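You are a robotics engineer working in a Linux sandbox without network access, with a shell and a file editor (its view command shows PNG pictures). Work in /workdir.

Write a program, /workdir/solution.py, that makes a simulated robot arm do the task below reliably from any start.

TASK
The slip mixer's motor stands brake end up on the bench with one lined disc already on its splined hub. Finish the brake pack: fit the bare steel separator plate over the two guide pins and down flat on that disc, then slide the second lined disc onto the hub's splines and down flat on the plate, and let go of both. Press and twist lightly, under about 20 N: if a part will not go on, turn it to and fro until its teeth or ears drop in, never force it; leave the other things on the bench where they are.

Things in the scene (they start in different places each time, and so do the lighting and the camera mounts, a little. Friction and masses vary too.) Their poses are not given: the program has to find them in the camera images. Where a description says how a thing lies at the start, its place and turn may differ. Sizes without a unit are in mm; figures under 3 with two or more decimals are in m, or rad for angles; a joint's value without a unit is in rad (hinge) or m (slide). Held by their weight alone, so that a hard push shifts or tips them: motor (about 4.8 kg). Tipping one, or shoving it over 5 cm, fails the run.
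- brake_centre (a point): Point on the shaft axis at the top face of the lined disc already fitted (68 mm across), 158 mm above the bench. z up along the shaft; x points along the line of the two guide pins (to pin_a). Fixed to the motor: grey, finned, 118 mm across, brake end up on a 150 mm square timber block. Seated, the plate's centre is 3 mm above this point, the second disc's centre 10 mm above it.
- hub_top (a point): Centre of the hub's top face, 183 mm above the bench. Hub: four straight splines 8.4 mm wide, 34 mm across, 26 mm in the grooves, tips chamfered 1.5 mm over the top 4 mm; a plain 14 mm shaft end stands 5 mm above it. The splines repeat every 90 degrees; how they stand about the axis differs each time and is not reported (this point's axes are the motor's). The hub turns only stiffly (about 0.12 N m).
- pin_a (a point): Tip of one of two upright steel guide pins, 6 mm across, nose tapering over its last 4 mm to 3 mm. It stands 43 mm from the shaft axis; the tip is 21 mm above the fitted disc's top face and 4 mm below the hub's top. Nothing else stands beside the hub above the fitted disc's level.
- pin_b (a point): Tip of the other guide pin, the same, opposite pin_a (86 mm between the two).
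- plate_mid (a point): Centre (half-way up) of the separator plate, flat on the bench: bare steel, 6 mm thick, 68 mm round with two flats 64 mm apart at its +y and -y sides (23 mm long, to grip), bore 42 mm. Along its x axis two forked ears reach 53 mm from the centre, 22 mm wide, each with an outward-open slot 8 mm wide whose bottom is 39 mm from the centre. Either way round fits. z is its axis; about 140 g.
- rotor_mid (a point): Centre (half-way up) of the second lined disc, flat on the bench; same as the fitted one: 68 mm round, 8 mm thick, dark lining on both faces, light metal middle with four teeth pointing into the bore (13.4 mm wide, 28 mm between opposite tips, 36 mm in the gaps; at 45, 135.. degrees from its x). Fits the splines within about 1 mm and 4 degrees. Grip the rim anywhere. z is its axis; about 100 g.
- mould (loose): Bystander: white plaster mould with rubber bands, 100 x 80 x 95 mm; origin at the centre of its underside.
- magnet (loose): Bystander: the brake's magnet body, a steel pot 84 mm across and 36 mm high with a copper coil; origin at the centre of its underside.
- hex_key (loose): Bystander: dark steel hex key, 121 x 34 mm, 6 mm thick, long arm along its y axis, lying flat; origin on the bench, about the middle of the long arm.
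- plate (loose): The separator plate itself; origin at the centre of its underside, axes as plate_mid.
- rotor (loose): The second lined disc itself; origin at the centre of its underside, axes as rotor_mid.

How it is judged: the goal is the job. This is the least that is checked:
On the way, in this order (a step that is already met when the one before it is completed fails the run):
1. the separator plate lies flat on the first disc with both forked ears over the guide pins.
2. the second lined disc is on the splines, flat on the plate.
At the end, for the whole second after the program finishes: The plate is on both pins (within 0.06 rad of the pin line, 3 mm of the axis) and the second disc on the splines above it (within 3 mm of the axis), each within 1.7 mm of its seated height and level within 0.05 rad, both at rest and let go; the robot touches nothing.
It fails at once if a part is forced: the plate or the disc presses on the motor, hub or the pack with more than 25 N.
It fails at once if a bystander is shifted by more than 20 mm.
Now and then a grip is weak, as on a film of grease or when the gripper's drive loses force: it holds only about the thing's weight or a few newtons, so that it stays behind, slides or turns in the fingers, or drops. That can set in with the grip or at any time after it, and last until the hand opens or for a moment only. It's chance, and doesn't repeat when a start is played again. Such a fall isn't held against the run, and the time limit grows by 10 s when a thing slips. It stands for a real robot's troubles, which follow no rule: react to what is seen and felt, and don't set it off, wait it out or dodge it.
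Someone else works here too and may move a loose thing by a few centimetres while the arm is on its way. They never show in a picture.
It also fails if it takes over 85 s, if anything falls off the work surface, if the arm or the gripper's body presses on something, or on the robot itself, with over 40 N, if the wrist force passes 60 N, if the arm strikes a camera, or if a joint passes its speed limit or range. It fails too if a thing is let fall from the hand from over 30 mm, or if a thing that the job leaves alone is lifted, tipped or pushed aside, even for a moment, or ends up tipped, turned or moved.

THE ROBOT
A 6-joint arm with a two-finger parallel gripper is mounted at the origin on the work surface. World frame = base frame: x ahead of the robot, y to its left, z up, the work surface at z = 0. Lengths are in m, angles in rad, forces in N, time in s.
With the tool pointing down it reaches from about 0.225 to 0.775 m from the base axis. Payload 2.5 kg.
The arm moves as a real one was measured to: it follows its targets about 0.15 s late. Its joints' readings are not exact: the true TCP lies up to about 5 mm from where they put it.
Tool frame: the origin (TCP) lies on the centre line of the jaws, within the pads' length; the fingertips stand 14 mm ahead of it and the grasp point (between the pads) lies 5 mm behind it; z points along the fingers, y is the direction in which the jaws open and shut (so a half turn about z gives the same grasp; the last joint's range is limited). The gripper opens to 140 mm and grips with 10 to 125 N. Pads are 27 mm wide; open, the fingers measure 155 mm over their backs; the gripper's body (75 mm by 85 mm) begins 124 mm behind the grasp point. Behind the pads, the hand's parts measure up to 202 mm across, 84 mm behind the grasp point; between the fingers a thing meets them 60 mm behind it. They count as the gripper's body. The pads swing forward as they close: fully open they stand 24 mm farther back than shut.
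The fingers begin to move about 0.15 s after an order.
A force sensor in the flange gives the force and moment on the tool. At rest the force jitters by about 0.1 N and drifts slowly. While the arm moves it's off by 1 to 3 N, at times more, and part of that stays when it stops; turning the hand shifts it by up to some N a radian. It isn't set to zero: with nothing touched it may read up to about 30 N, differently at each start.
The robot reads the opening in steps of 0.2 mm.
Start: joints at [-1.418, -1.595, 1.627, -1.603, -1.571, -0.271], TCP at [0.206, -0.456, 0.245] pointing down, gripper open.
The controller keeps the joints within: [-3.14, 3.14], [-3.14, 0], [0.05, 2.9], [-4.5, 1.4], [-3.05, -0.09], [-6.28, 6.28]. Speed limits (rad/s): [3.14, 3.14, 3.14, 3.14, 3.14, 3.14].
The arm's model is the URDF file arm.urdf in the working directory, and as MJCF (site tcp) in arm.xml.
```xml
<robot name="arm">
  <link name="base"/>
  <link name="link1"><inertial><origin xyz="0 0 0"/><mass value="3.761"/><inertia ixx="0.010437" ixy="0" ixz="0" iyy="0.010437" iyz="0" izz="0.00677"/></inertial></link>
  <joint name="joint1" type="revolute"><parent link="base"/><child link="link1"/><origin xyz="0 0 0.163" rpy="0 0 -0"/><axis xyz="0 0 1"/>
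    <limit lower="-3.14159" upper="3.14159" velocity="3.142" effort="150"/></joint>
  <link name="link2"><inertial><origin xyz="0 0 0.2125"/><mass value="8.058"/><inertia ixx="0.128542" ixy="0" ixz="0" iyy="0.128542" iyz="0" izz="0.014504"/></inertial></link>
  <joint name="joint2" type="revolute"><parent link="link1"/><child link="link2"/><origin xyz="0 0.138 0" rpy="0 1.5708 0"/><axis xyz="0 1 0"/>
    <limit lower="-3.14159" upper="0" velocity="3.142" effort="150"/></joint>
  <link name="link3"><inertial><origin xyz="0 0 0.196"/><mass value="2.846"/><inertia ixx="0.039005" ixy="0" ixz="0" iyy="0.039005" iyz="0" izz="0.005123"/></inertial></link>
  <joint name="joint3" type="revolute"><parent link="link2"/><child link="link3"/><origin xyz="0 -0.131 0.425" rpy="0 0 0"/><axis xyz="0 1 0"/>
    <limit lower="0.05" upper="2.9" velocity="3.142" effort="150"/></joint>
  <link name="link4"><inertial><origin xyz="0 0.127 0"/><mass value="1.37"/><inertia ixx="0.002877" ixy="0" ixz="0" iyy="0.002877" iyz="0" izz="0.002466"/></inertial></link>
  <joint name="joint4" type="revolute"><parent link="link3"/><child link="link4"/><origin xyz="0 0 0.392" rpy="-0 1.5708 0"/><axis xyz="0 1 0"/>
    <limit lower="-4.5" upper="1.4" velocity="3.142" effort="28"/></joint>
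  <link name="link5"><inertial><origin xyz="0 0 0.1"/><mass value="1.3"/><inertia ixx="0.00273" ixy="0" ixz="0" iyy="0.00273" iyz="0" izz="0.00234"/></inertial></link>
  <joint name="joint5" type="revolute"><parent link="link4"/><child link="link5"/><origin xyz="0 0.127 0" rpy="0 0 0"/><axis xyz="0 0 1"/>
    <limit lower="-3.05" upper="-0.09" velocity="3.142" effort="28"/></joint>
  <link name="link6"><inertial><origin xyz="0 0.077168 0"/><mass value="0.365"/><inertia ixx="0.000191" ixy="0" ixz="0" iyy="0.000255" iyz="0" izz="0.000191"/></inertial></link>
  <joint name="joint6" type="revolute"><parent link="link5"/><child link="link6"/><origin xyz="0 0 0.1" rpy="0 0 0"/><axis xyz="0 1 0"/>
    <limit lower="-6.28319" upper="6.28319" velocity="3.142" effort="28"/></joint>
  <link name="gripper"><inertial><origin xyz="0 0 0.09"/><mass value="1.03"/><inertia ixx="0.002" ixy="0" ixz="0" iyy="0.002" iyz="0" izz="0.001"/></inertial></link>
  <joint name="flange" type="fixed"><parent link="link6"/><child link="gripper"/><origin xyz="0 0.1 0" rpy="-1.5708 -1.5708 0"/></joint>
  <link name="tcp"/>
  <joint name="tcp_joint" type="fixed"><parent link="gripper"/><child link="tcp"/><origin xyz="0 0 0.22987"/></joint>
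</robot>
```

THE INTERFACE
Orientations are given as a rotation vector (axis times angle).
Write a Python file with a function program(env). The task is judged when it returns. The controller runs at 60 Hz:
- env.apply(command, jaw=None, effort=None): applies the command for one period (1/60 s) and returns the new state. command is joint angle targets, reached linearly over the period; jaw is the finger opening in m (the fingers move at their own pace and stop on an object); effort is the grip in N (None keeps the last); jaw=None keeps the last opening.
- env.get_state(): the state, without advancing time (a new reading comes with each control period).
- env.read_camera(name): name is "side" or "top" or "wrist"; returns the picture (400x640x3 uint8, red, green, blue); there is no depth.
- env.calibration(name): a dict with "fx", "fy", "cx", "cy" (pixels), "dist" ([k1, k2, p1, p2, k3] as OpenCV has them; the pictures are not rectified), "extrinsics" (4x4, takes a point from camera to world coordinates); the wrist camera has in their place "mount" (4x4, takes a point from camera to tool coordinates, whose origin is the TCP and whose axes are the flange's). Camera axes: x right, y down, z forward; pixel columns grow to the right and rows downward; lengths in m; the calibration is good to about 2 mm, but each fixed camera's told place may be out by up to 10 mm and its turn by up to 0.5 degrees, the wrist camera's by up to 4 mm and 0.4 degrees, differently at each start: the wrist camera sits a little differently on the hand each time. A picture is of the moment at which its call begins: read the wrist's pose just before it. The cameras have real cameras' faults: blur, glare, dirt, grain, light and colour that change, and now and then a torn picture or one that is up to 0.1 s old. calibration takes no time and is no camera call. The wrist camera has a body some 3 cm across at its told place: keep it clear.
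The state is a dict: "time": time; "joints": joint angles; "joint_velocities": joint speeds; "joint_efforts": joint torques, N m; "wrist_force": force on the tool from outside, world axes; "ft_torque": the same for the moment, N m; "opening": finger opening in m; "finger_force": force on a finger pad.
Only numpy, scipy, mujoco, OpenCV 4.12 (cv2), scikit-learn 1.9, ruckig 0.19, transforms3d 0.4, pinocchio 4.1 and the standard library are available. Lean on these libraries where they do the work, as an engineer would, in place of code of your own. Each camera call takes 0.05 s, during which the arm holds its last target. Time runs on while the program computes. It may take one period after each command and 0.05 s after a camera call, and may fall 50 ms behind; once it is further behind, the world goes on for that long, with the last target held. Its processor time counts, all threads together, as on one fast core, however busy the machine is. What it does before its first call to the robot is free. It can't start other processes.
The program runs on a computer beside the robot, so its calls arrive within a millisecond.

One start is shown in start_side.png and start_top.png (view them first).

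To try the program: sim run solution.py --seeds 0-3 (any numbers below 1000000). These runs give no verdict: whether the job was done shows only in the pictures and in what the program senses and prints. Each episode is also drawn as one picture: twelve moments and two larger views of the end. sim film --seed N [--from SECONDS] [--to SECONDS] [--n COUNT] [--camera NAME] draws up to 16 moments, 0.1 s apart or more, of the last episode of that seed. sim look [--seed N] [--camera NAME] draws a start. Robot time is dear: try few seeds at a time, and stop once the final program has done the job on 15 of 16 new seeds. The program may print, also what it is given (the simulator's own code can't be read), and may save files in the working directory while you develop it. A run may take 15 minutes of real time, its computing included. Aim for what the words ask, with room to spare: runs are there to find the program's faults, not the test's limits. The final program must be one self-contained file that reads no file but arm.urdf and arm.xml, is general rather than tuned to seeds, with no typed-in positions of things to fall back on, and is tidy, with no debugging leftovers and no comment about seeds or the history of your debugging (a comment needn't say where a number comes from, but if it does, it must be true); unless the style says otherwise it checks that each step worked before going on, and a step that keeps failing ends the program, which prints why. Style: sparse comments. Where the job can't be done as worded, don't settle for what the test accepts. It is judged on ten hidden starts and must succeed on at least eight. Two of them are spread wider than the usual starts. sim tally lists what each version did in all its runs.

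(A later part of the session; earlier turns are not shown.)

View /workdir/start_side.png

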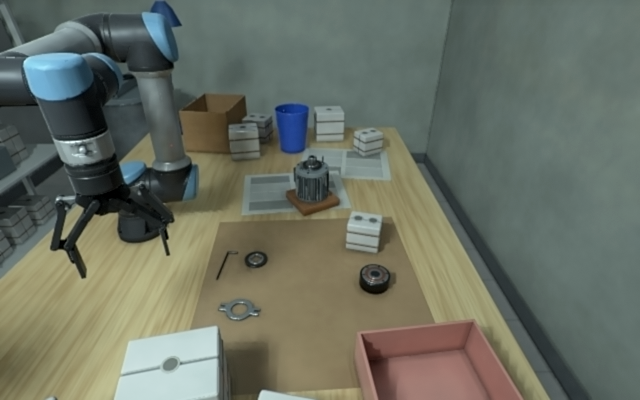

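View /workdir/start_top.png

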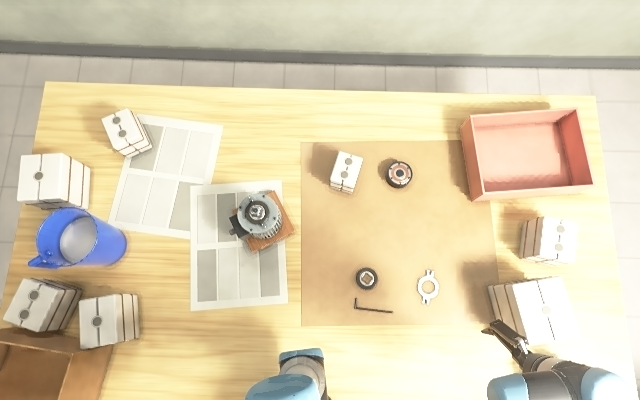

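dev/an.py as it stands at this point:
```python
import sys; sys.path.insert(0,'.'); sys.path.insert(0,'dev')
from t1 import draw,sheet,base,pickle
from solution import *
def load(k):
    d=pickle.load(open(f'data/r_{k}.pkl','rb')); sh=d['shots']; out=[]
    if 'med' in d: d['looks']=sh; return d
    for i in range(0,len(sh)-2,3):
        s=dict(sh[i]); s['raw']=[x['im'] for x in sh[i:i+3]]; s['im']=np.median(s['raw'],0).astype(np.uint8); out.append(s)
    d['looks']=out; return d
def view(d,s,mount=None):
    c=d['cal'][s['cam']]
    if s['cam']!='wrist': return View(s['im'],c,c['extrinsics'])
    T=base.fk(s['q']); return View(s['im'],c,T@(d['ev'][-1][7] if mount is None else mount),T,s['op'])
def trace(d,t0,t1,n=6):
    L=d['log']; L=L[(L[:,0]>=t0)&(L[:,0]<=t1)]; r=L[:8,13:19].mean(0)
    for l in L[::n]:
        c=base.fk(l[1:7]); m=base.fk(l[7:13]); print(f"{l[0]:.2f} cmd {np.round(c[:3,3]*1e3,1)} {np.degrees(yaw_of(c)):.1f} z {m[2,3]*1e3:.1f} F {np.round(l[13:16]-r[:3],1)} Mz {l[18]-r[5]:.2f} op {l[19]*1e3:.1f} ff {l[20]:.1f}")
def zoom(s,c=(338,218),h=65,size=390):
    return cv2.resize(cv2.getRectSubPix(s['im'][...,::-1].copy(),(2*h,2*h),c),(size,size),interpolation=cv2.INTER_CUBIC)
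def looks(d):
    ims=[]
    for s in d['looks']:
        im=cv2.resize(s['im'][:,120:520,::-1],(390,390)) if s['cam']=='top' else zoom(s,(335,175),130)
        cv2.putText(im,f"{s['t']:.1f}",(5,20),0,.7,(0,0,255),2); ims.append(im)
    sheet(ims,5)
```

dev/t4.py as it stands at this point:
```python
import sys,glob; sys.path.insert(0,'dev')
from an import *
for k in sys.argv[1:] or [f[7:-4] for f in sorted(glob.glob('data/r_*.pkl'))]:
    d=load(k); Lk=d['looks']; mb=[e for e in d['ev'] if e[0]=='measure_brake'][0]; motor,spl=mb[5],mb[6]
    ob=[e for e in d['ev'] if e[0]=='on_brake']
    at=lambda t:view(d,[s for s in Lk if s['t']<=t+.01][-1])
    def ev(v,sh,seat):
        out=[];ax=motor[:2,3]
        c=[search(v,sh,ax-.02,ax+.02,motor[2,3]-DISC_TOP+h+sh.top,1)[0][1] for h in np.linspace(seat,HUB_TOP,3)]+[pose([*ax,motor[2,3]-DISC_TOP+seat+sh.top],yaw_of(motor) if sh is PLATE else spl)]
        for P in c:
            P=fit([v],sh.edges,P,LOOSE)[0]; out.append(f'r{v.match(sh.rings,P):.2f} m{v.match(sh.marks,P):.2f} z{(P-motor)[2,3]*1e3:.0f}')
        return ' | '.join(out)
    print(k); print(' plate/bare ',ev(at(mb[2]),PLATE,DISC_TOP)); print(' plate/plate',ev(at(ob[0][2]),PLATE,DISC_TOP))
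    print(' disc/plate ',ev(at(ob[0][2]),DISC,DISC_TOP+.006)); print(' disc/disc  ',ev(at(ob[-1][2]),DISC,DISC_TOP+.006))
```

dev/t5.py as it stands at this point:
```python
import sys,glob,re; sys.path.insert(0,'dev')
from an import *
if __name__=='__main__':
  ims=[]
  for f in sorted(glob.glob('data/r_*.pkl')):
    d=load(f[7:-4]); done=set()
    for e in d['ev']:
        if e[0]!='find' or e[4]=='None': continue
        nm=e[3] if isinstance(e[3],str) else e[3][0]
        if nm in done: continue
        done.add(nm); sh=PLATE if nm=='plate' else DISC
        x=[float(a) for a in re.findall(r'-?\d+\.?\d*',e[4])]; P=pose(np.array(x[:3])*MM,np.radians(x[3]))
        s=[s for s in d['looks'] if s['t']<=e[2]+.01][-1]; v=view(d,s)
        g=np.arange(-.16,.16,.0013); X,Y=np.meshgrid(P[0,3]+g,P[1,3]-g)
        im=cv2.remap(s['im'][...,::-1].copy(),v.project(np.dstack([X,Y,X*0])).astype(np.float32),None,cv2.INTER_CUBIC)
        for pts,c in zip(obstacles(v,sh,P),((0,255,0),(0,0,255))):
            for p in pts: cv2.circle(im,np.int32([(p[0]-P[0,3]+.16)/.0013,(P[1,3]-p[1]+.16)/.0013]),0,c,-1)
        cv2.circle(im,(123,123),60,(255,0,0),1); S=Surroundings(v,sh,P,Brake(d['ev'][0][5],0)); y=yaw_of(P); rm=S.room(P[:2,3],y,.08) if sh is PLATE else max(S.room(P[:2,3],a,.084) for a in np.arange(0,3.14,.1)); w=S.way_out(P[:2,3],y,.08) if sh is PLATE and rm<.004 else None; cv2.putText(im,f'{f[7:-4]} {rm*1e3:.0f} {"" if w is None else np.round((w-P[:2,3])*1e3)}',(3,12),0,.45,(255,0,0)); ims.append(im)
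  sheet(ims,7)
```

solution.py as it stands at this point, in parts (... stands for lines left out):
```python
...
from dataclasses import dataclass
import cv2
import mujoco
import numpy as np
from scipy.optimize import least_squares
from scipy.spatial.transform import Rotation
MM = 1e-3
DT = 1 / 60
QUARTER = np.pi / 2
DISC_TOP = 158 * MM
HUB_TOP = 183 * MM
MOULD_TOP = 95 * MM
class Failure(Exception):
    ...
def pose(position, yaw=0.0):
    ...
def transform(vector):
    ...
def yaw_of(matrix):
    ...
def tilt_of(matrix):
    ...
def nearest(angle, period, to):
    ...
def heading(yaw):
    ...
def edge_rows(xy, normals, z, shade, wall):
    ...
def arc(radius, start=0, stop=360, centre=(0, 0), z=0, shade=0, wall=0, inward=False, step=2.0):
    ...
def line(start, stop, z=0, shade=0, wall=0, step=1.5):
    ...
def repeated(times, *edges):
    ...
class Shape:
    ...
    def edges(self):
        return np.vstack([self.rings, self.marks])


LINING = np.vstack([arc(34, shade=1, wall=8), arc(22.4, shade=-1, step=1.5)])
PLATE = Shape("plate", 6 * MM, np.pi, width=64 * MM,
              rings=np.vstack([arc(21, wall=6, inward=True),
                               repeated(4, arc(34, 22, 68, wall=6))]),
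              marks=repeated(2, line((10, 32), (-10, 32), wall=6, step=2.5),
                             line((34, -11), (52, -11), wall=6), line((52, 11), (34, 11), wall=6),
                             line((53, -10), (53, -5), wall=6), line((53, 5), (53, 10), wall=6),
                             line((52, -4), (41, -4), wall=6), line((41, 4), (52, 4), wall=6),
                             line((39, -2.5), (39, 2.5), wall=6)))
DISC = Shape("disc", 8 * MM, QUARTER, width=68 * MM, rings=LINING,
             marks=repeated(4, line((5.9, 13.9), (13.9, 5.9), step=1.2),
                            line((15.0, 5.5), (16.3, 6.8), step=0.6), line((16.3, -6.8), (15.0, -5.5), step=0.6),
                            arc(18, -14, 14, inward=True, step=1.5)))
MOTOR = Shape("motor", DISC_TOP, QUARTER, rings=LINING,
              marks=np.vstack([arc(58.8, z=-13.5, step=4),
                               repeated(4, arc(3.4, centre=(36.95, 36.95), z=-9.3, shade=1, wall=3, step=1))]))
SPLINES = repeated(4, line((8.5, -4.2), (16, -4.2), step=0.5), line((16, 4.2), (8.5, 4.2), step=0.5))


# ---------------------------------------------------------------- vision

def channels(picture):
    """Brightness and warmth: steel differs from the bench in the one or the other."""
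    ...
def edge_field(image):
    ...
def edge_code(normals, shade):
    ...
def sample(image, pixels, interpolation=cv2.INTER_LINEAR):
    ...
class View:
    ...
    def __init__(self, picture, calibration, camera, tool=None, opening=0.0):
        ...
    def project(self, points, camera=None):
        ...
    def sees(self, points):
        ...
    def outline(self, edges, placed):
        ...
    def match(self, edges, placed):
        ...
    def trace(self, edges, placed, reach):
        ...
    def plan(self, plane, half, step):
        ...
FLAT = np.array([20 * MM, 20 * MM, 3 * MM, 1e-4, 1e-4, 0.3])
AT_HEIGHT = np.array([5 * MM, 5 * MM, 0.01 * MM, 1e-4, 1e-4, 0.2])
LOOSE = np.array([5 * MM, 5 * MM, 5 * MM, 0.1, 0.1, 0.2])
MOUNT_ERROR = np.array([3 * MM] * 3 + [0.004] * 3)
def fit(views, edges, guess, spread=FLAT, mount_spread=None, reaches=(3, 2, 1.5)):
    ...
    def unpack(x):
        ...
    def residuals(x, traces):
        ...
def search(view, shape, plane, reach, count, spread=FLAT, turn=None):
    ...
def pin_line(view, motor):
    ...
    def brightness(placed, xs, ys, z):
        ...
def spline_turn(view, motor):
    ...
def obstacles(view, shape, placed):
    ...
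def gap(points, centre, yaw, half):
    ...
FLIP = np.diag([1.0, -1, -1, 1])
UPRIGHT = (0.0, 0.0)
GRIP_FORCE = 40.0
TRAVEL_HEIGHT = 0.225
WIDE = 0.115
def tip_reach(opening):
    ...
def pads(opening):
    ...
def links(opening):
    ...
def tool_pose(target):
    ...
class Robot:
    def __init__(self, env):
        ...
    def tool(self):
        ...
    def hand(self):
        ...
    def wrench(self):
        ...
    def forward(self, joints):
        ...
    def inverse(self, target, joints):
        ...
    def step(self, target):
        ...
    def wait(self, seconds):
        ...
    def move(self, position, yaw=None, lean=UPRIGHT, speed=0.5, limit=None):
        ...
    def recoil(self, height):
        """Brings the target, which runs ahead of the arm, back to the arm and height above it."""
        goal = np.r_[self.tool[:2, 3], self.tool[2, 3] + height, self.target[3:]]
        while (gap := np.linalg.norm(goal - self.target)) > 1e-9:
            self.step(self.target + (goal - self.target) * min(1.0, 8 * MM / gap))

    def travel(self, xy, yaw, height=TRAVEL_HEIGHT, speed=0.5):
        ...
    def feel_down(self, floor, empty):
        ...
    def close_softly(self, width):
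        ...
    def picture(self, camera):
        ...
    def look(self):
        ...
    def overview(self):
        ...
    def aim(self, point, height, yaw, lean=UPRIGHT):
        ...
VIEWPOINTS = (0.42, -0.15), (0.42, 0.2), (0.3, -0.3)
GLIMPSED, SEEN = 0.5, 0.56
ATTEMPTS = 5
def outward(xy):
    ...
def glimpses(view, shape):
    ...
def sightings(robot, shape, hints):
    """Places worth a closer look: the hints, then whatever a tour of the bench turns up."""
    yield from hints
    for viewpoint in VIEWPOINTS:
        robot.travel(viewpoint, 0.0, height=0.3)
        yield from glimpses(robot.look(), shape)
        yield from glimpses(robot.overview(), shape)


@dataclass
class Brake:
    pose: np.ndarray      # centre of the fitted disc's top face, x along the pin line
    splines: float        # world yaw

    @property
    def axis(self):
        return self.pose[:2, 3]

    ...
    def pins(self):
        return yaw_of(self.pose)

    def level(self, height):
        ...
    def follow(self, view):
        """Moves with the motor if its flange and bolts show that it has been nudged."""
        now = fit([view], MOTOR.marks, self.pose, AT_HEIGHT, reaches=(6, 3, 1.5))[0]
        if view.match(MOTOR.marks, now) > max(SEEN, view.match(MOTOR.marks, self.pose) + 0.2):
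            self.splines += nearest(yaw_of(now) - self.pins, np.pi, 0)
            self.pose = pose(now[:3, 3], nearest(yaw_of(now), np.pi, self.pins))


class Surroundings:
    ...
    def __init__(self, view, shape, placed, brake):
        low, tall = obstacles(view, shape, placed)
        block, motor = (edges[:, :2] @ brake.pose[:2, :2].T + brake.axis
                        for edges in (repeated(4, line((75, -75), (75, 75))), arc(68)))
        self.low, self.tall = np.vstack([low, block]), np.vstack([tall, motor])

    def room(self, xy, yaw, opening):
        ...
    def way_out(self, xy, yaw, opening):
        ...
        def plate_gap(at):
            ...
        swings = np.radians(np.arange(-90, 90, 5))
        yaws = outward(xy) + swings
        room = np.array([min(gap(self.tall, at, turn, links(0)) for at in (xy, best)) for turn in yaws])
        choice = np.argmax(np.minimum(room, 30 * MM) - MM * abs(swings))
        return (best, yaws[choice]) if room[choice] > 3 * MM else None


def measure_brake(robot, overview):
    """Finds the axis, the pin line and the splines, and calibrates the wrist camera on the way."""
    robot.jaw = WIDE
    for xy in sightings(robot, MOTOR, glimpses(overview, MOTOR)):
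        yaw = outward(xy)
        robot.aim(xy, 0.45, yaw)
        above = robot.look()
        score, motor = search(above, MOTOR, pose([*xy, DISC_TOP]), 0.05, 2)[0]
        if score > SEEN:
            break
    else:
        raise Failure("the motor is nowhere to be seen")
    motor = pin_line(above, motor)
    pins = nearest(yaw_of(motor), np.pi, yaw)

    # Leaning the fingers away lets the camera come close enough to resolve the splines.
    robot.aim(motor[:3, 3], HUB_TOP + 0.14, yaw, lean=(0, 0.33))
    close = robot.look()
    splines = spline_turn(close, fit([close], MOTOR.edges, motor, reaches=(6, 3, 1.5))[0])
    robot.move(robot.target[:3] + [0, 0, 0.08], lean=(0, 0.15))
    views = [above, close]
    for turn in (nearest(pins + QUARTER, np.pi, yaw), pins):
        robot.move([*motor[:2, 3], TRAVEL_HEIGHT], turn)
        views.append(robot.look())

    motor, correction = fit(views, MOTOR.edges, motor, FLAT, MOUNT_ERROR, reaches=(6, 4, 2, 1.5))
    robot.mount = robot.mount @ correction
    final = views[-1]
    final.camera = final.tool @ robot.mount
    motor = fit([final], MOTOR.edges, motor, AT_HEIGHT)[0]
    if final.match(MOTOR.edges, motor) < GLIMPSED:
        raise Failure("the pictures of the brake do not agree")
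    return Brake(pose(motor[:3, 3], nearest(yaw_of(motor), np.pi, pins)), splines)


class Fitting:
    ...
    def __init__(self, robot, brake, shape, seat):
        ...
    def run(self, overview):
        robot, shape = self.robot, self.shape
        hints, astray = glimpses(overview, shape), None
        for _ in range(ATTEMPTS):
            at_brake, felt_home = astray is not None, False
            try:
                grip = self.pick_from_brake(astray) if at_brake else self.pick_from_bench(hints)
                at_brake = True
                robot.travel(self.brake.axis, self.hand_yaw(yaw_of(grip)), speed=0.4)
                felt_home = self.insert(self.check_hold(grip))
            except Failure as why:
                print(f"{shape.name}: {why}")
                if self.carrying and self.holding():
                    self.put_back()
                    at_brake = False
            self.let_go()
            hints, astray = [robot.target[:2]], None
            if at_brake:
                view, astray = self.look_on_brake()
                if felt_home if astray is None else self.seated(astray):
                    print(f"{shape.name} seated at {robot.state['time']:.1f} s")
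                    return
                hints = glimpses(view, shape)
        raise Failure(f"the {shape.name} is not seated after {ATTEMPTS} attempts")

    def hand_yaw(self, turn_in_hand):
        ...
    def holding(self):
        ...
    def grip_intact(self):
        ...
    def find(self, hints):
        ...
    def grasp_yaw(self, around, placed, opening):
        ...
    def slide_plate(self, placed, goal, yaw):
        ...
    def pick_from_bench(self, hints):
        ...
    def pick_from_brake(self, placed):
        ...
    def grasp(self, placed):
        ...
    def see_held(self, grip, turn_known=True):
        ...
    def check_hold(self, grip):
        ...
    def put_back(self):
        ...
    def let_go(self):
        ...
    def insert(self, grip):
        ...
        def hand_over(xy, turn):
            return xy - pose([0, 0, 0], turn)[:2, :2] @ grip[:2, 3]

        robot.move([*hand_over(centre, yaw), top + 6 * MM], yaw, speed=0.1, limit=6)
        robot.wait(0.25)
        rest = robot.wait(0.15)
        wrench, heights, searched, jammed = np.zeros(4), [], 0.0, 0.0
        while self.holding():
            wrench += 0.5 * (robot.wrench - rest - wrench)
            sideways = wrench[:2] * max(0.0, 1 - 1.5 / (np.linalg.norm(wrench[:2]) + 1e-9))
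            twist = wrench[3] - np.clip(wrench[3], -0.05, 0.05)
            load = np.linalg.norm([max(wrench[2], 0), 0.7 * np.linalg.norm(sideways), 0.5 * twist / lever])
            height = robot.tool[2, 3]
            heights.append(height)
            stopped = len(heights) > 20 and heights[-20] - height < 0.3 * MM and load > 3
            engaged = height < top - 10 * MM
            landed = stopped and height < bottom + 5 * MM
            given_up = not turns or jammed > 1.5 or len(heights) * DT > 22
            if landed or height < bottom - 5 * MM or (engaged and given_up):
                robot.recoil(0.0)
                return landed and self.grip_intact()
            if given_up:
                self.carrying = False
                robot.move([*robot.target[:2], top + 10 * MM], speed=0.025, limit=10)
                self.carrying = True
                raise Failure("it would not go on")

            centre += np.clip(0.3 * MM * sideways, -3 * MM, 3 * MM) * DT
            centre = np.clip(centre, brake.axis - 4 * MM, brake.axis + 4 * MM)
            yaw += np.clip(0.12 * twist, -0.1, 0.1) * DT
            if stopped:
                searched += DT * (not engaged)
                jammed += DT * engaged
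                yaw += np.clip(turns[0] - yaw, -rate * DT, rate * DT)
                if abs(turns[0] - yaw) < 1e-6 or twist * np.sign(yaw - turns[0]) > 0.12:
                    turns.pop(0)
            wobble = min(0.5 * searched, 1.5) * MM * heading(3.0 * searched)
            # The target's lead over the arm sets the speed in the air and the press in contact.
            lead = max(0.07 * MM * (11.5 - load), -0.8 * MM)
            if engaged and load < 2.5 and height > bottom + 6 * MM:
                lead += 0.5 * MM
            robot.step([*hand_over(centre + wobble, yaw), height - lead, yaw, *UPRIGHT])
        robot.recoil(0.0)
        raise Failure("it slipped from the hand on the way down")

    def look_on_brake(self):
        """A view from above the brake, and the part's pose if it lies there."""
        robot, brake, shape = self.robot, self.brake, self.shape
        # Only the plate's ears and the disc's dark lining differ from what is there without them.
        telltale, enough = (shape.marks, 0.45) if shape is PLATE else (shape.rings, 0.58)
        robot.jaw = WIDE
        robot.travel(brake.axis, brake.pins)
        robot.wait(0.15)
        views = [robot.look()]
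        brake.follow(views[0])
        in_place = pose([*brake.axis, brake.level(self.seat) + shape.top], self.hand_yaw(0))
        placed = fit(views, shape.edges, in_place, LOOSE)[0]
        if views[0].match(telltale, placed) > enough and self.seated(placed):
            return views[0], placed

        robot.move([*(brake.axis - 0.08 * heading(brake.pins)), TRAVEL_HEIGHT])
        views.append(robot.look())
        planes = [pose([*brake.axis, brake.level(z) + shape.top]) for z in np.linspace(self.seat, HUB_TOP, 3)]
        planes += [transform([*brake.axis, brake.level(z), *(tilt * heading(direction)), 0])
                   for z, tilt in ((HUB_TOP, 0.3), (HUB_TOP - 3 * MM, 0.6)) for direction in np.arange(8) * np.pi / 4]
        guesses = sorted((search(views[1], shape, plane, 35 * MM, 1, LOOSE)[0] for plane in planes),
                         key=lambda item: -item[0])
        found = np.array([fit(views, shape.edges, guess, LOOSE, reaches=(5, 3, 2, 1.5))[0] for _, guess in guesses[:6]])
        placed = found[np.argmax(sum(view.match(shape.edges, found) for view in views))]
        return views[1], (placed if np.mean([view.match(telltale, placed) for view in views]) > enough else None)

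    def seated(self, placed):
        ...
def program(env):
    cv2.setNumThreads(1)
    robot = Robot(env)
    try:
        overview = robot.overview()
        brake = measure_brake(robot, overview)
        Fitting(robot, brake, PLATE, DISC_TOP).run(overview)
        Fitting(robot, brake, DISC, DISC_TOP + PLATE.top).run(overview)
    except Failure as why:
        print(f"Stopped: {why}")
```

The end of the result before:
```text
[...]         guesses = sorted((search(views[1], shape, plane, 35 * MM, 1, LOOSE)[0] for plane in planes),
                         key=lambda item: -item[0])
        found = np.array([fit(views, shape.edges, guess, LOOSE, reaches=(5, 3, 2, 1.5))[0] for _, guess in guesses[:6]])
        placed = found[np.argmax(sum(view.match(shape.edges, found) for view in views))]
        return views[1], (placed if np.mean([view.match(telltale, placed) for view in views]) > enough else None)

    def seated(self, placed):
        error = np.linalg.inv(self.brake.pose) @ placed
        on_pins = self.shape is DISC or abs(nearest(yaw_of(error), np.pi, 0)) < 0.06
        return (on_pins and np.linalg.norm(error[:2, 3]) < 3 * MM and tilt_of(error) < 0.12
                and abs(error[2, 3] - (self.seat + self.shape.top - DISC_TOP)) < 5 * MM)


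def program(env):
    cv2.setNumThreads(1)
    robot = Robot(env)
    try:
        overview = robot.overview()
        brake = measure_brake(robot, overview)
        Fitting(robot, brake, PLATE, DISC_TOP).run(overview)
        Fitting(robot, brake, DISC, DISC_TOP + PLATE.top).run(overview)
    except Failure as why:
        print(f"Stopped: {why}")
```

```bash
cd /workdir; python - <<'E'
s=open('solution.py').read()
def rep(a,b):
    global s
    assert s.count(a)==1,(s.count(a),a); s=s.replace(a,b)
rep('''        while (gap := np.linalg.norm(goal - self.target)) > 1e-9:
            self.step(self.target + (goal - self.target) * min(1.0, 8 * MM / gap))''','''        while (rest := np.linalg.norm(goal - self.target)) > 1e-9:
            self.step(self.target + (goal - self.target) * min(1.0, 8 * MM / rest))''')
rep("x along the pin line\n","x along the pins, y to the terminal box\n")
rep("        return yaw_of(self.pose)\n","        return nearest(yaw_of(self.pose), np.pi, outward(self.axis))\n")
rep("self.pose = pose(now[:3, 3], nearest(yaw_of(now), np.pi, self.pins))","self.pose = pose(now[:3, 3], yaw_of(now))")
rep("Brake(pose(motor[:3, 3], nearest(yaw_of(motor), np.pi, pins)), splines)","Brake(pose(motor[:3, 3], yaw_of(motor)), splines)")
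rep("pins = nearest(yaw_of(motor), np.pi, yaw)","pins = nearest(yaw_of(motor), np.pi, outward(motor[:2, 3]))")
rep('''        block, motor = (edges[:, :2] @ brake.pose[:2, :2].T + brake.axis
                        for edges in (repeated(4, line((75, -75), (75, 75))), arc(68)))
''','''        block, motor = (edges[:, :2] @ brake.pose[:2, :2].T + brake.axis for edges in (BLOCK, HOUSING))
''')
rep('''SPLINES = repeated(''','''BLOCK = repeated(4, line((75, -75), (75, 75)))
HOUSING = np.vstack([arc(68), arc(35, 0, 180, centre=(0, 68))])
SPLINES = repeated(''')
rep('''        # Only the plate's ears and the disc's dark lining differ from what is there without them.
        telltale, enough = (shape.marks, 0.45) if shape is PLATE else (shape.rings, 0.58)
''','')
rep("if views[0].match(telltale, placed) > enough and self.seated(placed):","if self.shows(views[0], placed) and self.seated(placed):")
rep("(placed if np.mean([view.match(telltale, placed) for view in views]) > enough else None)\n",'''(placed if all(self.shows(view, placed) for view in views) else None)

    def shows(self, view, placed):
        """The brake has circles of its own, so only the disc's dark lining or the plate's ears count."""
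        if self.shape is DISC:
            return view.match(DISC.rings, placed) > 0.56
        covered = view.match(LINING, self.brake.pose) < 0.5
        return view.match(PLATE.marks, placed) > (0.28 if covered else 0.45)
''')
rep('''                robot.recoil(0.0)
                return landed and''','''                print(f"{shape.name}: came to rest {(height - bottom) / MM:+.1f} mm from the seat's height")
                robot.recoil(0.0)
                return landed and''')
rep('''                if felt_home if astray is None else self.seated(astray):
''','''                done = felt_home if astray is None else self.seated(astray)
                if done:
''')
rep('''                    print(f"{shape.name} seated at {robot.state['time']:.1f} s")''','''                    print(f"{shape.name}: seated ({'felt' if astray is None else 'seen'})")''')
open('solution.py','w').write(s)
E
python - <<'E'
import sys,glob,re; sys.path.insert(0,'dev')
from an import *
# offline regression of the presence test and the held-part check on recorded pictures
for f in sorted(glob.glob('data/r_*.pkl')):
    d=load(f[7:-4]); mb=[e for e in d['ev'] if e[0]=='measure_brake'][0]; B=Brake(mb[5],mb[6]); at=lambda t:view(d,[s for s in d['looks'] if s['t']<=t+.01][-1])
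    ob=[e for e in d['ev'] if e[0]=='look_on_brake' and not e[4].endswith('None')]
    if not ob: continue
    def t(v,sh,seat):
        F=Fitting(None,B,sh,seat); P=fit([v],sh.edges,pose([*B.axis,B.level(seat)+sh.top],F.hand_yaw(0)),LOOSE)[0]; return int(F.shows(v,P) and F.seated(P))
    pl=[e for e in ob if e[3]=='plate'][-1]; vb,vp,vd=at(mb[2]),at(pl[2]),at(ob[-1][2])
    out=f'{f[7:-4]:>6} bare:{t(vb,PLATE,.158)} plate:{t(vp,PLATE,.158)} nodisc:{t(vp,DISC,.164)} disc:{t(vd,DISC,.164)} lining {vb.match(LINING,B.pose):.2f}/{vp.match(LINING,B.pose):.2f} held'
    for e in d['ev']:
        if e[0]=='see_held' and e[4]!='None':
            x=[float(a) for a in re.findall(r'-?\d+\.?\d*',e[4])]; v=at(e[2]); sh=PLATE if e[3]=='plate' else DISC
            P=fit([v],sh.edges,v.tool@FLIP@pose(np.array(x[:3])*MM,np.radians(x[3])),LOOSE)[0]; out+=f' {v.match(sh.edges,P):.2f}/{np.degrees(tilt_of(P)):.1f}'
    print(out)
E
sed -n '1,/^# -* robot/p' solution.py
```

```text
 18894 bare:0 plate:1 nodisc:0 disc:1 lining 0.92/-0.47 held 0.91/1.7 0.54/2.5 0.80/1.3 0.78/0.7
 19493 bare:0 plate:1 nodisc:0 disc:1 lining 0.85/-0.80 held 0.92/1.8 0.73/2.1 0.69/0.1 0.75/0.8
 21350 bare:0 plate:1 nodisc:0 disc:1 lining 0.89/-0.62 held 0.87/2.6 0.81/1.1 0.81/4.6 0.84/2.8
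 22888 bare:0 plate:1 nodisc:0 disc:1 lining 0.80/-0.50 held 0.80/1.9 0.78/1.1 0.59/1.9 0.81/1.1
 23027 bare:0 plate:1 nodisc:0 disc:1 lining 0.87/-0.55 held 0.82/0.7 0.57/1.6 0.71/1.0 0.75/0.7
  2586 bare:0 plate:1 nodisc:0 disc:1 lining 0.82/-0.64 held 0.91/0.7 0.70/1.0 0.81/1.1 0.75/1.0
 29034 bare:0 plate:1 nodisc:0 disc:1 lining 0.79/-0.83 held 0.89/1.1 0.66/2.0 0.80/0.5 0.77/0.4
  3115 bare:0 plate:1 nodisc:0 disc:1 lining 0.81/-0.52 held 0.91/1.8 0.55/0.6 0.81/0.7 0.80/0.7
 41600 bare:0 plate:1 nodisc:0 disc:1 lining 0.88/-0.69 held 0.90/2.8 0.75/2.9 0.74/2.1 0.76/1.4
 45023 bare:0 plate:1 nodisc:0 disc:1 lining 0.82/-0.76 held 0.90/2.4 0.80/3.0 0.80/1.0 0.81/1.2
 51946 bare:0 plate:1 nodisc:0 disc:1 lining 0.86/-0.54 held 0.82/1.4 0.74/2.2 0.66/1.5 0.76/1.9
 65647 bare:0 plate:1 nodisc:0 disc:1 lining 0.94/-0.74 held 0.90/2.8 0.89/1.6 0.67/2.2 0.81/0.9 0.77/1.1
 77588 bare:0 plate:1 nodisc:0 disc:1 lining 0.90/-0.67 held 0.81/0.9 0.81/1.0 0.70/3.2 0.81/1.6 0.79/0.7 0.79/0.5 0.80/1.2
 80470 bare:0 plate:1 nodisc:0 disc:1 lining 0.93/-0.67 held 0.78/0.6 0.67/0.8 0.70/1.1 0.76/1.0
 87099 bare:0 plate:1 nodisc:0 disc:1 lining 0.86/-0.52 held 0.86/2.5 0.72/0.1 0.81/0.8 0.79/0.4
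 98159 bare:0 plate:1 nodisc:0 disc:1 lining 0.92/-0.58 held 0.92/0.7 0.53/1.4 0.78/1.0 0.76/0.8
"""Finishes a motor's brake pack: separator plate onto the pins, then the lined disc onto the splines.

Parts are found by fitting edge models to the pictures. The brake and the part in the hand are both
measured with the wrist camera, so that its errors cancel, and the last millimetres go by feel.
"""
from dataclasses import dataclass

import cv2
import mujoco
import numpy as np
from scipy.optimize import least_squares
from scipy.spatial.transform import Rotation

MM = 1e-3
DT = 1 / 60
QUARTER = np.pi / 2

DISC_TOP = 158 * MM
HUB_TOP = 183 * MM
MOULD_TOP = 95 * MM


class Failure(Exception):
    """A step did not work."""


# ---------------------------------------------------------------- geometry

def pose(position, yaw=0.0):
    return transform([*position, 0, 0, yaw])


def transform(vector):
    matrix = np.eye(4)
    matrix[:3, :3] = cv2.Rodrigues(np.array(vector[3:], float))[0]
    matrix[:3, 3] = vector[:3]
    return matrix


def yaw_of(matrix):
    return np.arctan2(matrix[1, 0], matrix[0, 0])


def tilt_of(matrix):
    return np.arccos(min(1.0, abs(matrix[2, 2])))


def nearest(angle, period, to):
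    """The equivalent of angle, modulo period, that is closest to `to`."""
    return to + (angle - to + period / 2) % period - period / 2


def heading(yaw):
    return np.array([np.cos(yaw), np.sin(yaw)])


# ---------------------------------------------------------------- edge models
# One row per edge point: x, y, z, normal x, normal y, shade (+1 brighter along the normal, -1 darker,
# 0 either) and the depth of the wall below the edge. The builders take mm; z = 0 is the top face.

def edge_rows(xy, normals, z, shade, wall):
    count = len(xy)
    return np.column_stack([xy * MM, np.full(count, z * MM), normals,
                            np.full(count, shade), np.full(count, wall * MM)])


def arc(radius, start=0, stop=360, centre=(0, 0), z=0, shade=0, wall=0, inward=False, step=2.0):
    count = max(2, round(np.radians(stop - start) * radius / step))
    normals = heading(np.radians(start + (np.arange(count) + 0.5) / count * (stop - start))).T
    return edge_rows(centre + radius * normals, -normals if inward else normals, z, shade, wall)


def line(start, stop, z=0, shade=0, wall=0, step=1.5):
    """A straight edge with its normal to the right of the direction of travel."""
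    along = np.subtract(stop, start)
    count = max(1, round(np.linalg.norm(along) / step))
    normal = np.array([along[1], -along[0]]) / np.linalg.norm(along)
    return edge_rows(start + np.outer((np.arange(count) + 0.5) / count, along),
                     np.tile(normal, (count, 1)), z, shade, wall)


def repeated(times, *edges):
    copies = []
    for k in range(times):
        copy = np.vstack(edges)
        turn = pose([0, 0, 0], 2 * np.pi * k / times)[:2, :2]
        copy[:, :2], copy[:, 3:5] = copy[:, :2] @ turn.T, copy[:, 3:5] @ turn.T
        copies.append(copy)
    return np.vstack(copies)


@dataclass
class Shape:
    name: str
    top: float            # height of the top face where it normally lies
    period: float         # turn after which it looks the same
    rings: np.ndarray     # round edges, which give its centre
    marks: np.ndarray     # edges that give its turn
    width: float = 0.0    # across the grip

    @property
    def edges(self):
        return np.vstack([self.rings, self.marks])


LINING = np.vstack([arc(34, shade=1, wall=8), arc(22.4, shade=-1, step=1.5)])
PLATE = Shape("plate", 6 * MM, np.pi, width=64 * MM,
              rings=np.vstack([arc(21, wall=6, inward=True),
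                               repeated(4, arc(34, 22, 68, wall=6))]),
              marks=repeated(2, line((10, 32), (-10, 32), wall=6, step=2.5),
                             line((34, -11), (52, -11), wall=6), line((52, 11), (34, 11), wall=6),
                             line((53, -10), (53, -5), wall=6), line((53, 5), (53, 10), wall=6),
                             line((52, -4), (41, -4), wall=6), line((41, 4), (52, 4), wall=6),
                             line((39, -2.5), (39, 2.5), wall=6)))
DISC = Shape("disc", 8 * MM, QUARTER, width=68 * MM, rings=LINING,
             marks=repeated(4, line((5.9, 13.9), (13.9, 5.9), step=1.2),
                            line((15.0, 5.5), (16.3, 6.8), step=0.6), line((16.3, -6.8), (15.0, -5.5), step=0.6),
                            arc(18, -14, 14, inward=True, step=1.5)))
MOTOR = Shape("motor", DISC_TOP, QUARTER, rings=LINING,
              marks=np.vstack([arc(58.8, z=-13.5, step=4),
                               repeated(4, arc(3.4, centre=(36.95, 36.95), z=-9.3, shade=1, wall=3, step=1))]))
BLOCK = repeated(4, line((75, -75), (75, 75)))
HOUSING = np.vstack([arc(68), arc(35, 0, 180, centre=(0, 68))])
SPLINES = repeated(4, line((8.5, -4.2), (16, -4.2), step=0.5), line((16, 4.2), (8.5, 4.2), step=0.5))


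# ---------------------------------------------------------------- vision

def channels(picture):
    """Brightness and warmth: steel differs from the bench in the one or the other."""
    return cv2.transform(picture.astype(np.float32), np.array([[0.3, 0.4, 0.3], [0.7, 0, -0.7]]))


def edge_field(image):
    """Per pixel, the brightness gradient and the doubled edge angle, both near unit length on edges."""
    smooth = cv2.GaussianBlur(image, (0, 0), 0.7)
    gx, gy = (cv2.Sobel(smooth, cv2.CV_32F, *order, scale=1 / 8) for order in ((1, 0), (0, 1)))
    xx, yy, xy = ((a * b) @ np.ones(2, np.float32) for a, b in ((gx, gx), (gy, gy), (gx, gy)))
    energy = xx + yy
    energy += 1 + 4 * np.median(energy[::4, ::4])
    size = np.sqrt(energy)
    return cv2.merge([gx[..., 0] / size, gy[..., 0] / size, (xx - yy) / energy, 2 * xy / energy])


def edge_code(normals, shade):
    """What edge_field holds on an ideal edge."""
    nx, ny = normals[..., 0], normals[..., 1]
    either = shade == 0
    return np.stack([shade * nx, shade * ny, either * (nx * nx - ny * ny), either * 2 * nx * ny], -1)


def sample(image, pixels, interpolation=cv2.INTER_LINEAR):
    return cv2.remap(image, pixels.astype(np.float32), None, interpolation, borderMode=cv2.BORDER_REPLICATE)


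class View:
    """A picture and where it was taken from; `tool` and `opening` are given for the wrist camera."""

    def __init__(self, picture, calibration, camera, tool=None, opening=0.0):
        self.image = channels(picture)
        self.field = edge_field(self.image)
        self.focal = np.array([calibration["fx"], calibration["fy"]])
        self.centre = np.array([calibration["cx"], calibration["cy"]])
        self.k1, self.k2 = calibration["dist"][:2]
        self.camera, self.tool, self.opening = camera, tool, opening

    def project(self, points, camera=None):
        camera = self.camera if camera is None else camera
        local = (points - camera[:3, 3]) @ camera[:3, :3]
        flat = local[..., :2] / np.maximum(local[..., 2:], 0.01)
        r2 = flat[..., :1] ** 2 + flat[..., 1:] ** 2
        return flat * (1 + r2 * (self.k1 + self.k2 * r2)) * self.focal + self.centre

    def sees(self, points):
        """Which points are in the picture and not behind the fingers."""
        pixels = self.project(points)
        u, v = pixels[..., 0], pixels[..., 1]
        seen = (u > 3) & (v > 3) & (u < self.image.shape[1] - 4) & (v < self.image.shape[0] - 4)
        if self.tool is None:
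            return seen
        eye = (self.camera[:3, 3] - self.tool[:3, 3]) @ self.tool[:3, :3]
        rays = (points - self.camera[:3, 3]) @ self.tool[:3, :3]
        at_tips = eye + rays * (8 * MM - eye[2]) / np.maximum(rays[..., 2:], 0.01)
        x, y = at_tips[..., 0], at_tips[..., 1]
        between = (abs(y - 0.28 * (13.5 * MM - x)) < self.opening / 2 - 2 * MM) & (x > -90 * MM)
        return seen & (between | (x > 17 * MM))

    def outline(self, edges, placed):
        """World points, image normals and visibility of edges; placed may be a stack of poses."""
        turn, origin = np.swapaxes(placed[..., :3, :3], -1, -2), placed[..., None, :3, 3]
        points = edges[:, :3] @ turn + origin
        normals = edges[:, 3:5] @ turn[..., :2, :]
        facing = ((self.camera[:3, 3] - points) * normals).sum(-1) > 0
        points = points - (facing * edges[:, 6])[..., None] * turn[..., 2:, :]
        tangents = (edges[:, [4, 3]] * [-1, 1]) @ turn[..., :2, :]
        along = self.project(points + MM * tangents) - self.project(points)
        across = along[..., ::-1] * [-1, 1] / (np.linalg.norm(along, axis=-1, keepdims=True) + 1e-9)
        return points, across, self.sees(points)

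    def match(self, edges, placed):
        """How well the picture shows these edges there: 1 is perfect, 0 is chance."""
        points, across, seen = self.outline(edges, placed.reshape(-1, 4, 4))
        agreement = (sample(self.field, self.project(points)) * edge_code(across, edges[:, 5])).sum(-1)
        scores = (agreement * seen).sum(-1) / np.maximum(seen.sum(-1), 0.6 * len(edges))
        return scores.reshape(placed.shape[:-2])

    def trace(self, edges, placed, reach):
        """Finds each edge within reach pixels: model points, pixels found, weighted normals."""
        points, across, seen = self.outline(edges, placed)
        pixels = self.project(points)
        steps = np.arange(-reach - 1, reach + 1.01, 0.25)
        profile = sample(self.image, pixels[:, None] + steps[:, None] * across[:, None], cv2.INTER_CUBIC)
        slope, steps = profile[:, 6:] - profile[:, :-6], steps[3:-3]
        strength = np.linalg.norm(slope, axis=-1) * (slope[..., 0] * edges[:, 5:6] >= 0)
        peaks = (strength[:, 1:-1] >= strength[:, :-2]) & (strength[:, 1:-1] > strength[:, 2:])
        best = np.argmax(peaks * strength[:, 1:-1] * np.exp(-0.5 * (steps[1:-1] / reach * 1.5) ** 2), axis=1)
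        rows = np.arange(len(edges))
        before, peak, after = (strength[rows, best + k] for k in range(3))
        shift = steps[best + 1] + 0.25 * np.clip((after - before) / (4 * peak - 2 * before - 2 * after + 1e-6), -1, 1)
        weight = seen * peaks[rows, best] * peak / (peak + 15)
        local = (points - placed[:3, 3]) @ placed[:3, :3]
        return local, pixels + shift[:, None] * across, across * weight[:, None]

    def plan(self, plane, half, step):
        """The picture redrawn on a square about a plane's origin: image, visibility and world points."""
        grid = np.dstack(np.meshgrid(*[np.arange(-half, half, step)] * 2))
        points = grid @ plane[:3, :2].T + plane[:3, 3]
        return sample(self.image, self.project(points)), self.sees(points), points


# How far a fit may stray from its guess in x, y, z, roll, pitch and yaw.
FLAT = np.array([20 * MM, 20 * MM, 3 * MM, 1e-4, 1e-4, 0.3])
AT_HEIGHT = np.array([5 * MM, 5 * MM, 0.01 * MM, 1e-4, 1e-4, 0.2])
LOOSE = np.array([5 * MM, 5 * MM, 5 * MM, 0.1, 0.1, 0.2])
MOUNT_ERROR = np.array([3 * MM] * 3 + [0.004] * 3)


def fit(views, edges, guess, spread=FLAT, mount_spread=None, reaches=(3, 2, 1.5)):
    """Refines a pose, and on request the wrist camera's mount: returns (pose, mount correction)."""
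    sigma = spread if mount_spread is None else np.r_[spread, mount_spread]

    def unpack(x):
        return guess @ transform(x[:6] * spread), (np.eye(4) if len(x) == 6 else transform(x[6:] * sigma[6:]))

    def residuals(x, traces):
        placed, correction = unpack(x)
        misses = np.concatenate([
            ((view.project(local @ placed[:3, :3].T + placed[:3, 3], view.camera @ correction) - found)
             * normals).sum(1) for view, (local, found, normals) in zip(views, traces)])
        return np.r_[np.sign(misses) * np.sqrt(np.log1p((misses / 0.35) ** 2)) * 0.7, x]

    x = np.zeros(len(sigma))
    for reach in reaches:
        placed, correction = unpack(x)
        traces = [view.trace(edges, view.camera @ np.linalg.inv(view.camera @ correction) @ placed, reach)
                  for view in views]
        x = least_squares(residuals, x, args=(traces,), method="lm", xtol=1e-3, ftol=1e-3).x
    return unpack(x)


def search(view, shape, plane, reach, count, spread=FLAT, turn=None):
    """The likeliest poses of a shape in a plane, within reach of its origin, as (score, pose), best first."""
    step = np.clip(0.8 * (view.camera[2, 3] - plane[2, 3]) / view.focal[0], MM, 2 * MM)
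    half = int(36 * MM / step) + 1
    image, seen, points = view.plan(plane, reach + half * step, step)
    kernel = np.zeros((2 * half + 1, 2 * half + 1, 4), np.float32)
    cells = np.round(shape.rings[:, :2] / step).astype(int) + half
    np.add.at(kernel, (cells[:, 1], cells[:, 0]), edge_code(shape.rings[:, 3:5], shape.rings[:, 5]))
    votes = cv2.matchTemplate(edge_field(image) * seen[..., None], kernel, cv2.TM_CCORR)
    turn = shape.period / 2 if turn is None else turn
    turns = np.array([pose([0, 0, 0], yaw) for yaw in np.arange(-turn, turn, 0.025)])
    found = []
    for _ in range(count):
        column, row = cv2.minMaxLoc(votes)[3]
        cv2.circle(votes, (column, row), int(12 * MM / step), -1e6, -1)
        placed = plane.copy()
        placed[:3, 3] = points[row + half, column + half]
        turned = fit([view], shape.rings, placed, spread * [1, 1, 1, 1, 1, 1e-3], reaches=(2,))[0] @ turns
        placed = turned[np.argmax(view.match(shape.marks, turned))]
        placed = fit([view], shape.edges, placed, spread, reaches=(2, 1.5))[0]
        found.append((float(view.match(shape.edges, placed)), placed))
    return sorted(found, key=lambda item: -item[0])


def pin_line(view, motor):
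    """The bolts repeat every quarter turn; the pins and the dark terminal box tell which quarter it is."""
    def brightness(placed, xs, ys, z):
        x, y = np.meshgrid(xs, ys)
        points = np.dstack([x, y, np.full(x.shape, z)]) * MM @ placed[:3, :3].T + placed[:3, 3]
        return sample(view.image, view.project(points))[..., 0]

    options = [motor @ pose([0, 0, 0], k * QUARTER) for k in range(4)]
    box = np.array([brightness(o, np.arange(-20, 21, 2), np.arange(63, 71, 2), -13).mean() for o in options])
    pins = np.array([np.abs(np.diff(brightness(o, np.arange(39, 49), np.arange(-7, 8), 0))).mean()
                     for o in options])
    pins += np.roll(pins, 2)
    return options[np.argmax(np.log(pins + 1) - np.log(box + 10))]


def spline_turn(view, motor):
    """World yaw of the hub's splines."""
    angles = np.radians(np.arange(0, 90, 0.5))
    hubs = motor @ np.array([pose([0, 0, HUB_TOP - DISC_TOP], angle) for angle in angles])
    scores = view.match(SPLINES, hubs)
    smooth = sum(np.roll(scores, k) * (9 - abs(k)) for k in range(-8, 9))
    return yaw_of(hubs[np.argmax(smooth)])


def obstacles(view, shape, placed):
    """World xy of low things and of tall things around a part: sharp-edged, and not the bench's warm colour."""
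    outline = view.project(shape.edges[:, :3] @ placed[:3, :3].T + placed[:3, 3])
    own = cv2.fillConvexPoly(np.zeros(view.image.shape[:2], np.uint8), cv2.convexHull(np.int32(outline + 0.5)), 1)
    own = cv2.dilate(own, np.ones((5, 5)))
    found = []
    for height in (0.0, MOULD_TOP):
        image, seen, points = view.plan(pose([*placed[:2, 3], height]), 0.18, 2 * MM)
        seen &= sample(own, view.project(points), cv2.INTER_NEAREST) == 0
        light = image[..., 0] / np.median(image[..., 0][seen])
        warmth = cv2.blur(image[..., 1] / (image[..., 0] + 10), (3, 3))
        grey = warmth < 0.55 * np.percentile(warmth[seen], 60)
        sharp = seen & (cv2.morphologyEx(light, cv2.MORPH_GRADIENT, np.ones((3, 3))) > 0.22)
        if height:
            # Moulds are broad and pale, which the low things are not.
            broad = cv2.morphologyEx(np.uint8(seen & grey & (light > 0.6)), cv2.MORPH_OPEN, np.ones((7, 7)))
            taken = (broad & cv2.dilate(np.uint8(sharp), np.ones((7, 7)))) > 0
        else:
            taken = sharp & (grey | (light < 0.5))
        found.append(points[taken][:, :2])
    return found


def gap(points, centre, yaw, half):
    """Distance from a rectangle to the points, a few strays apart; negative if they are inside."""
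    local = abs((points - centre) @ pose([0, 0, 0], yaw)[:2, :2]) - half
    distance = np.linalg.norm(np.maximum(local, 0), axis=1) + np.minimum(local.max(axis=1), 0)
    return np.partition(distance, 3)[3]


# ---------------------------------------------------------------- robot
```

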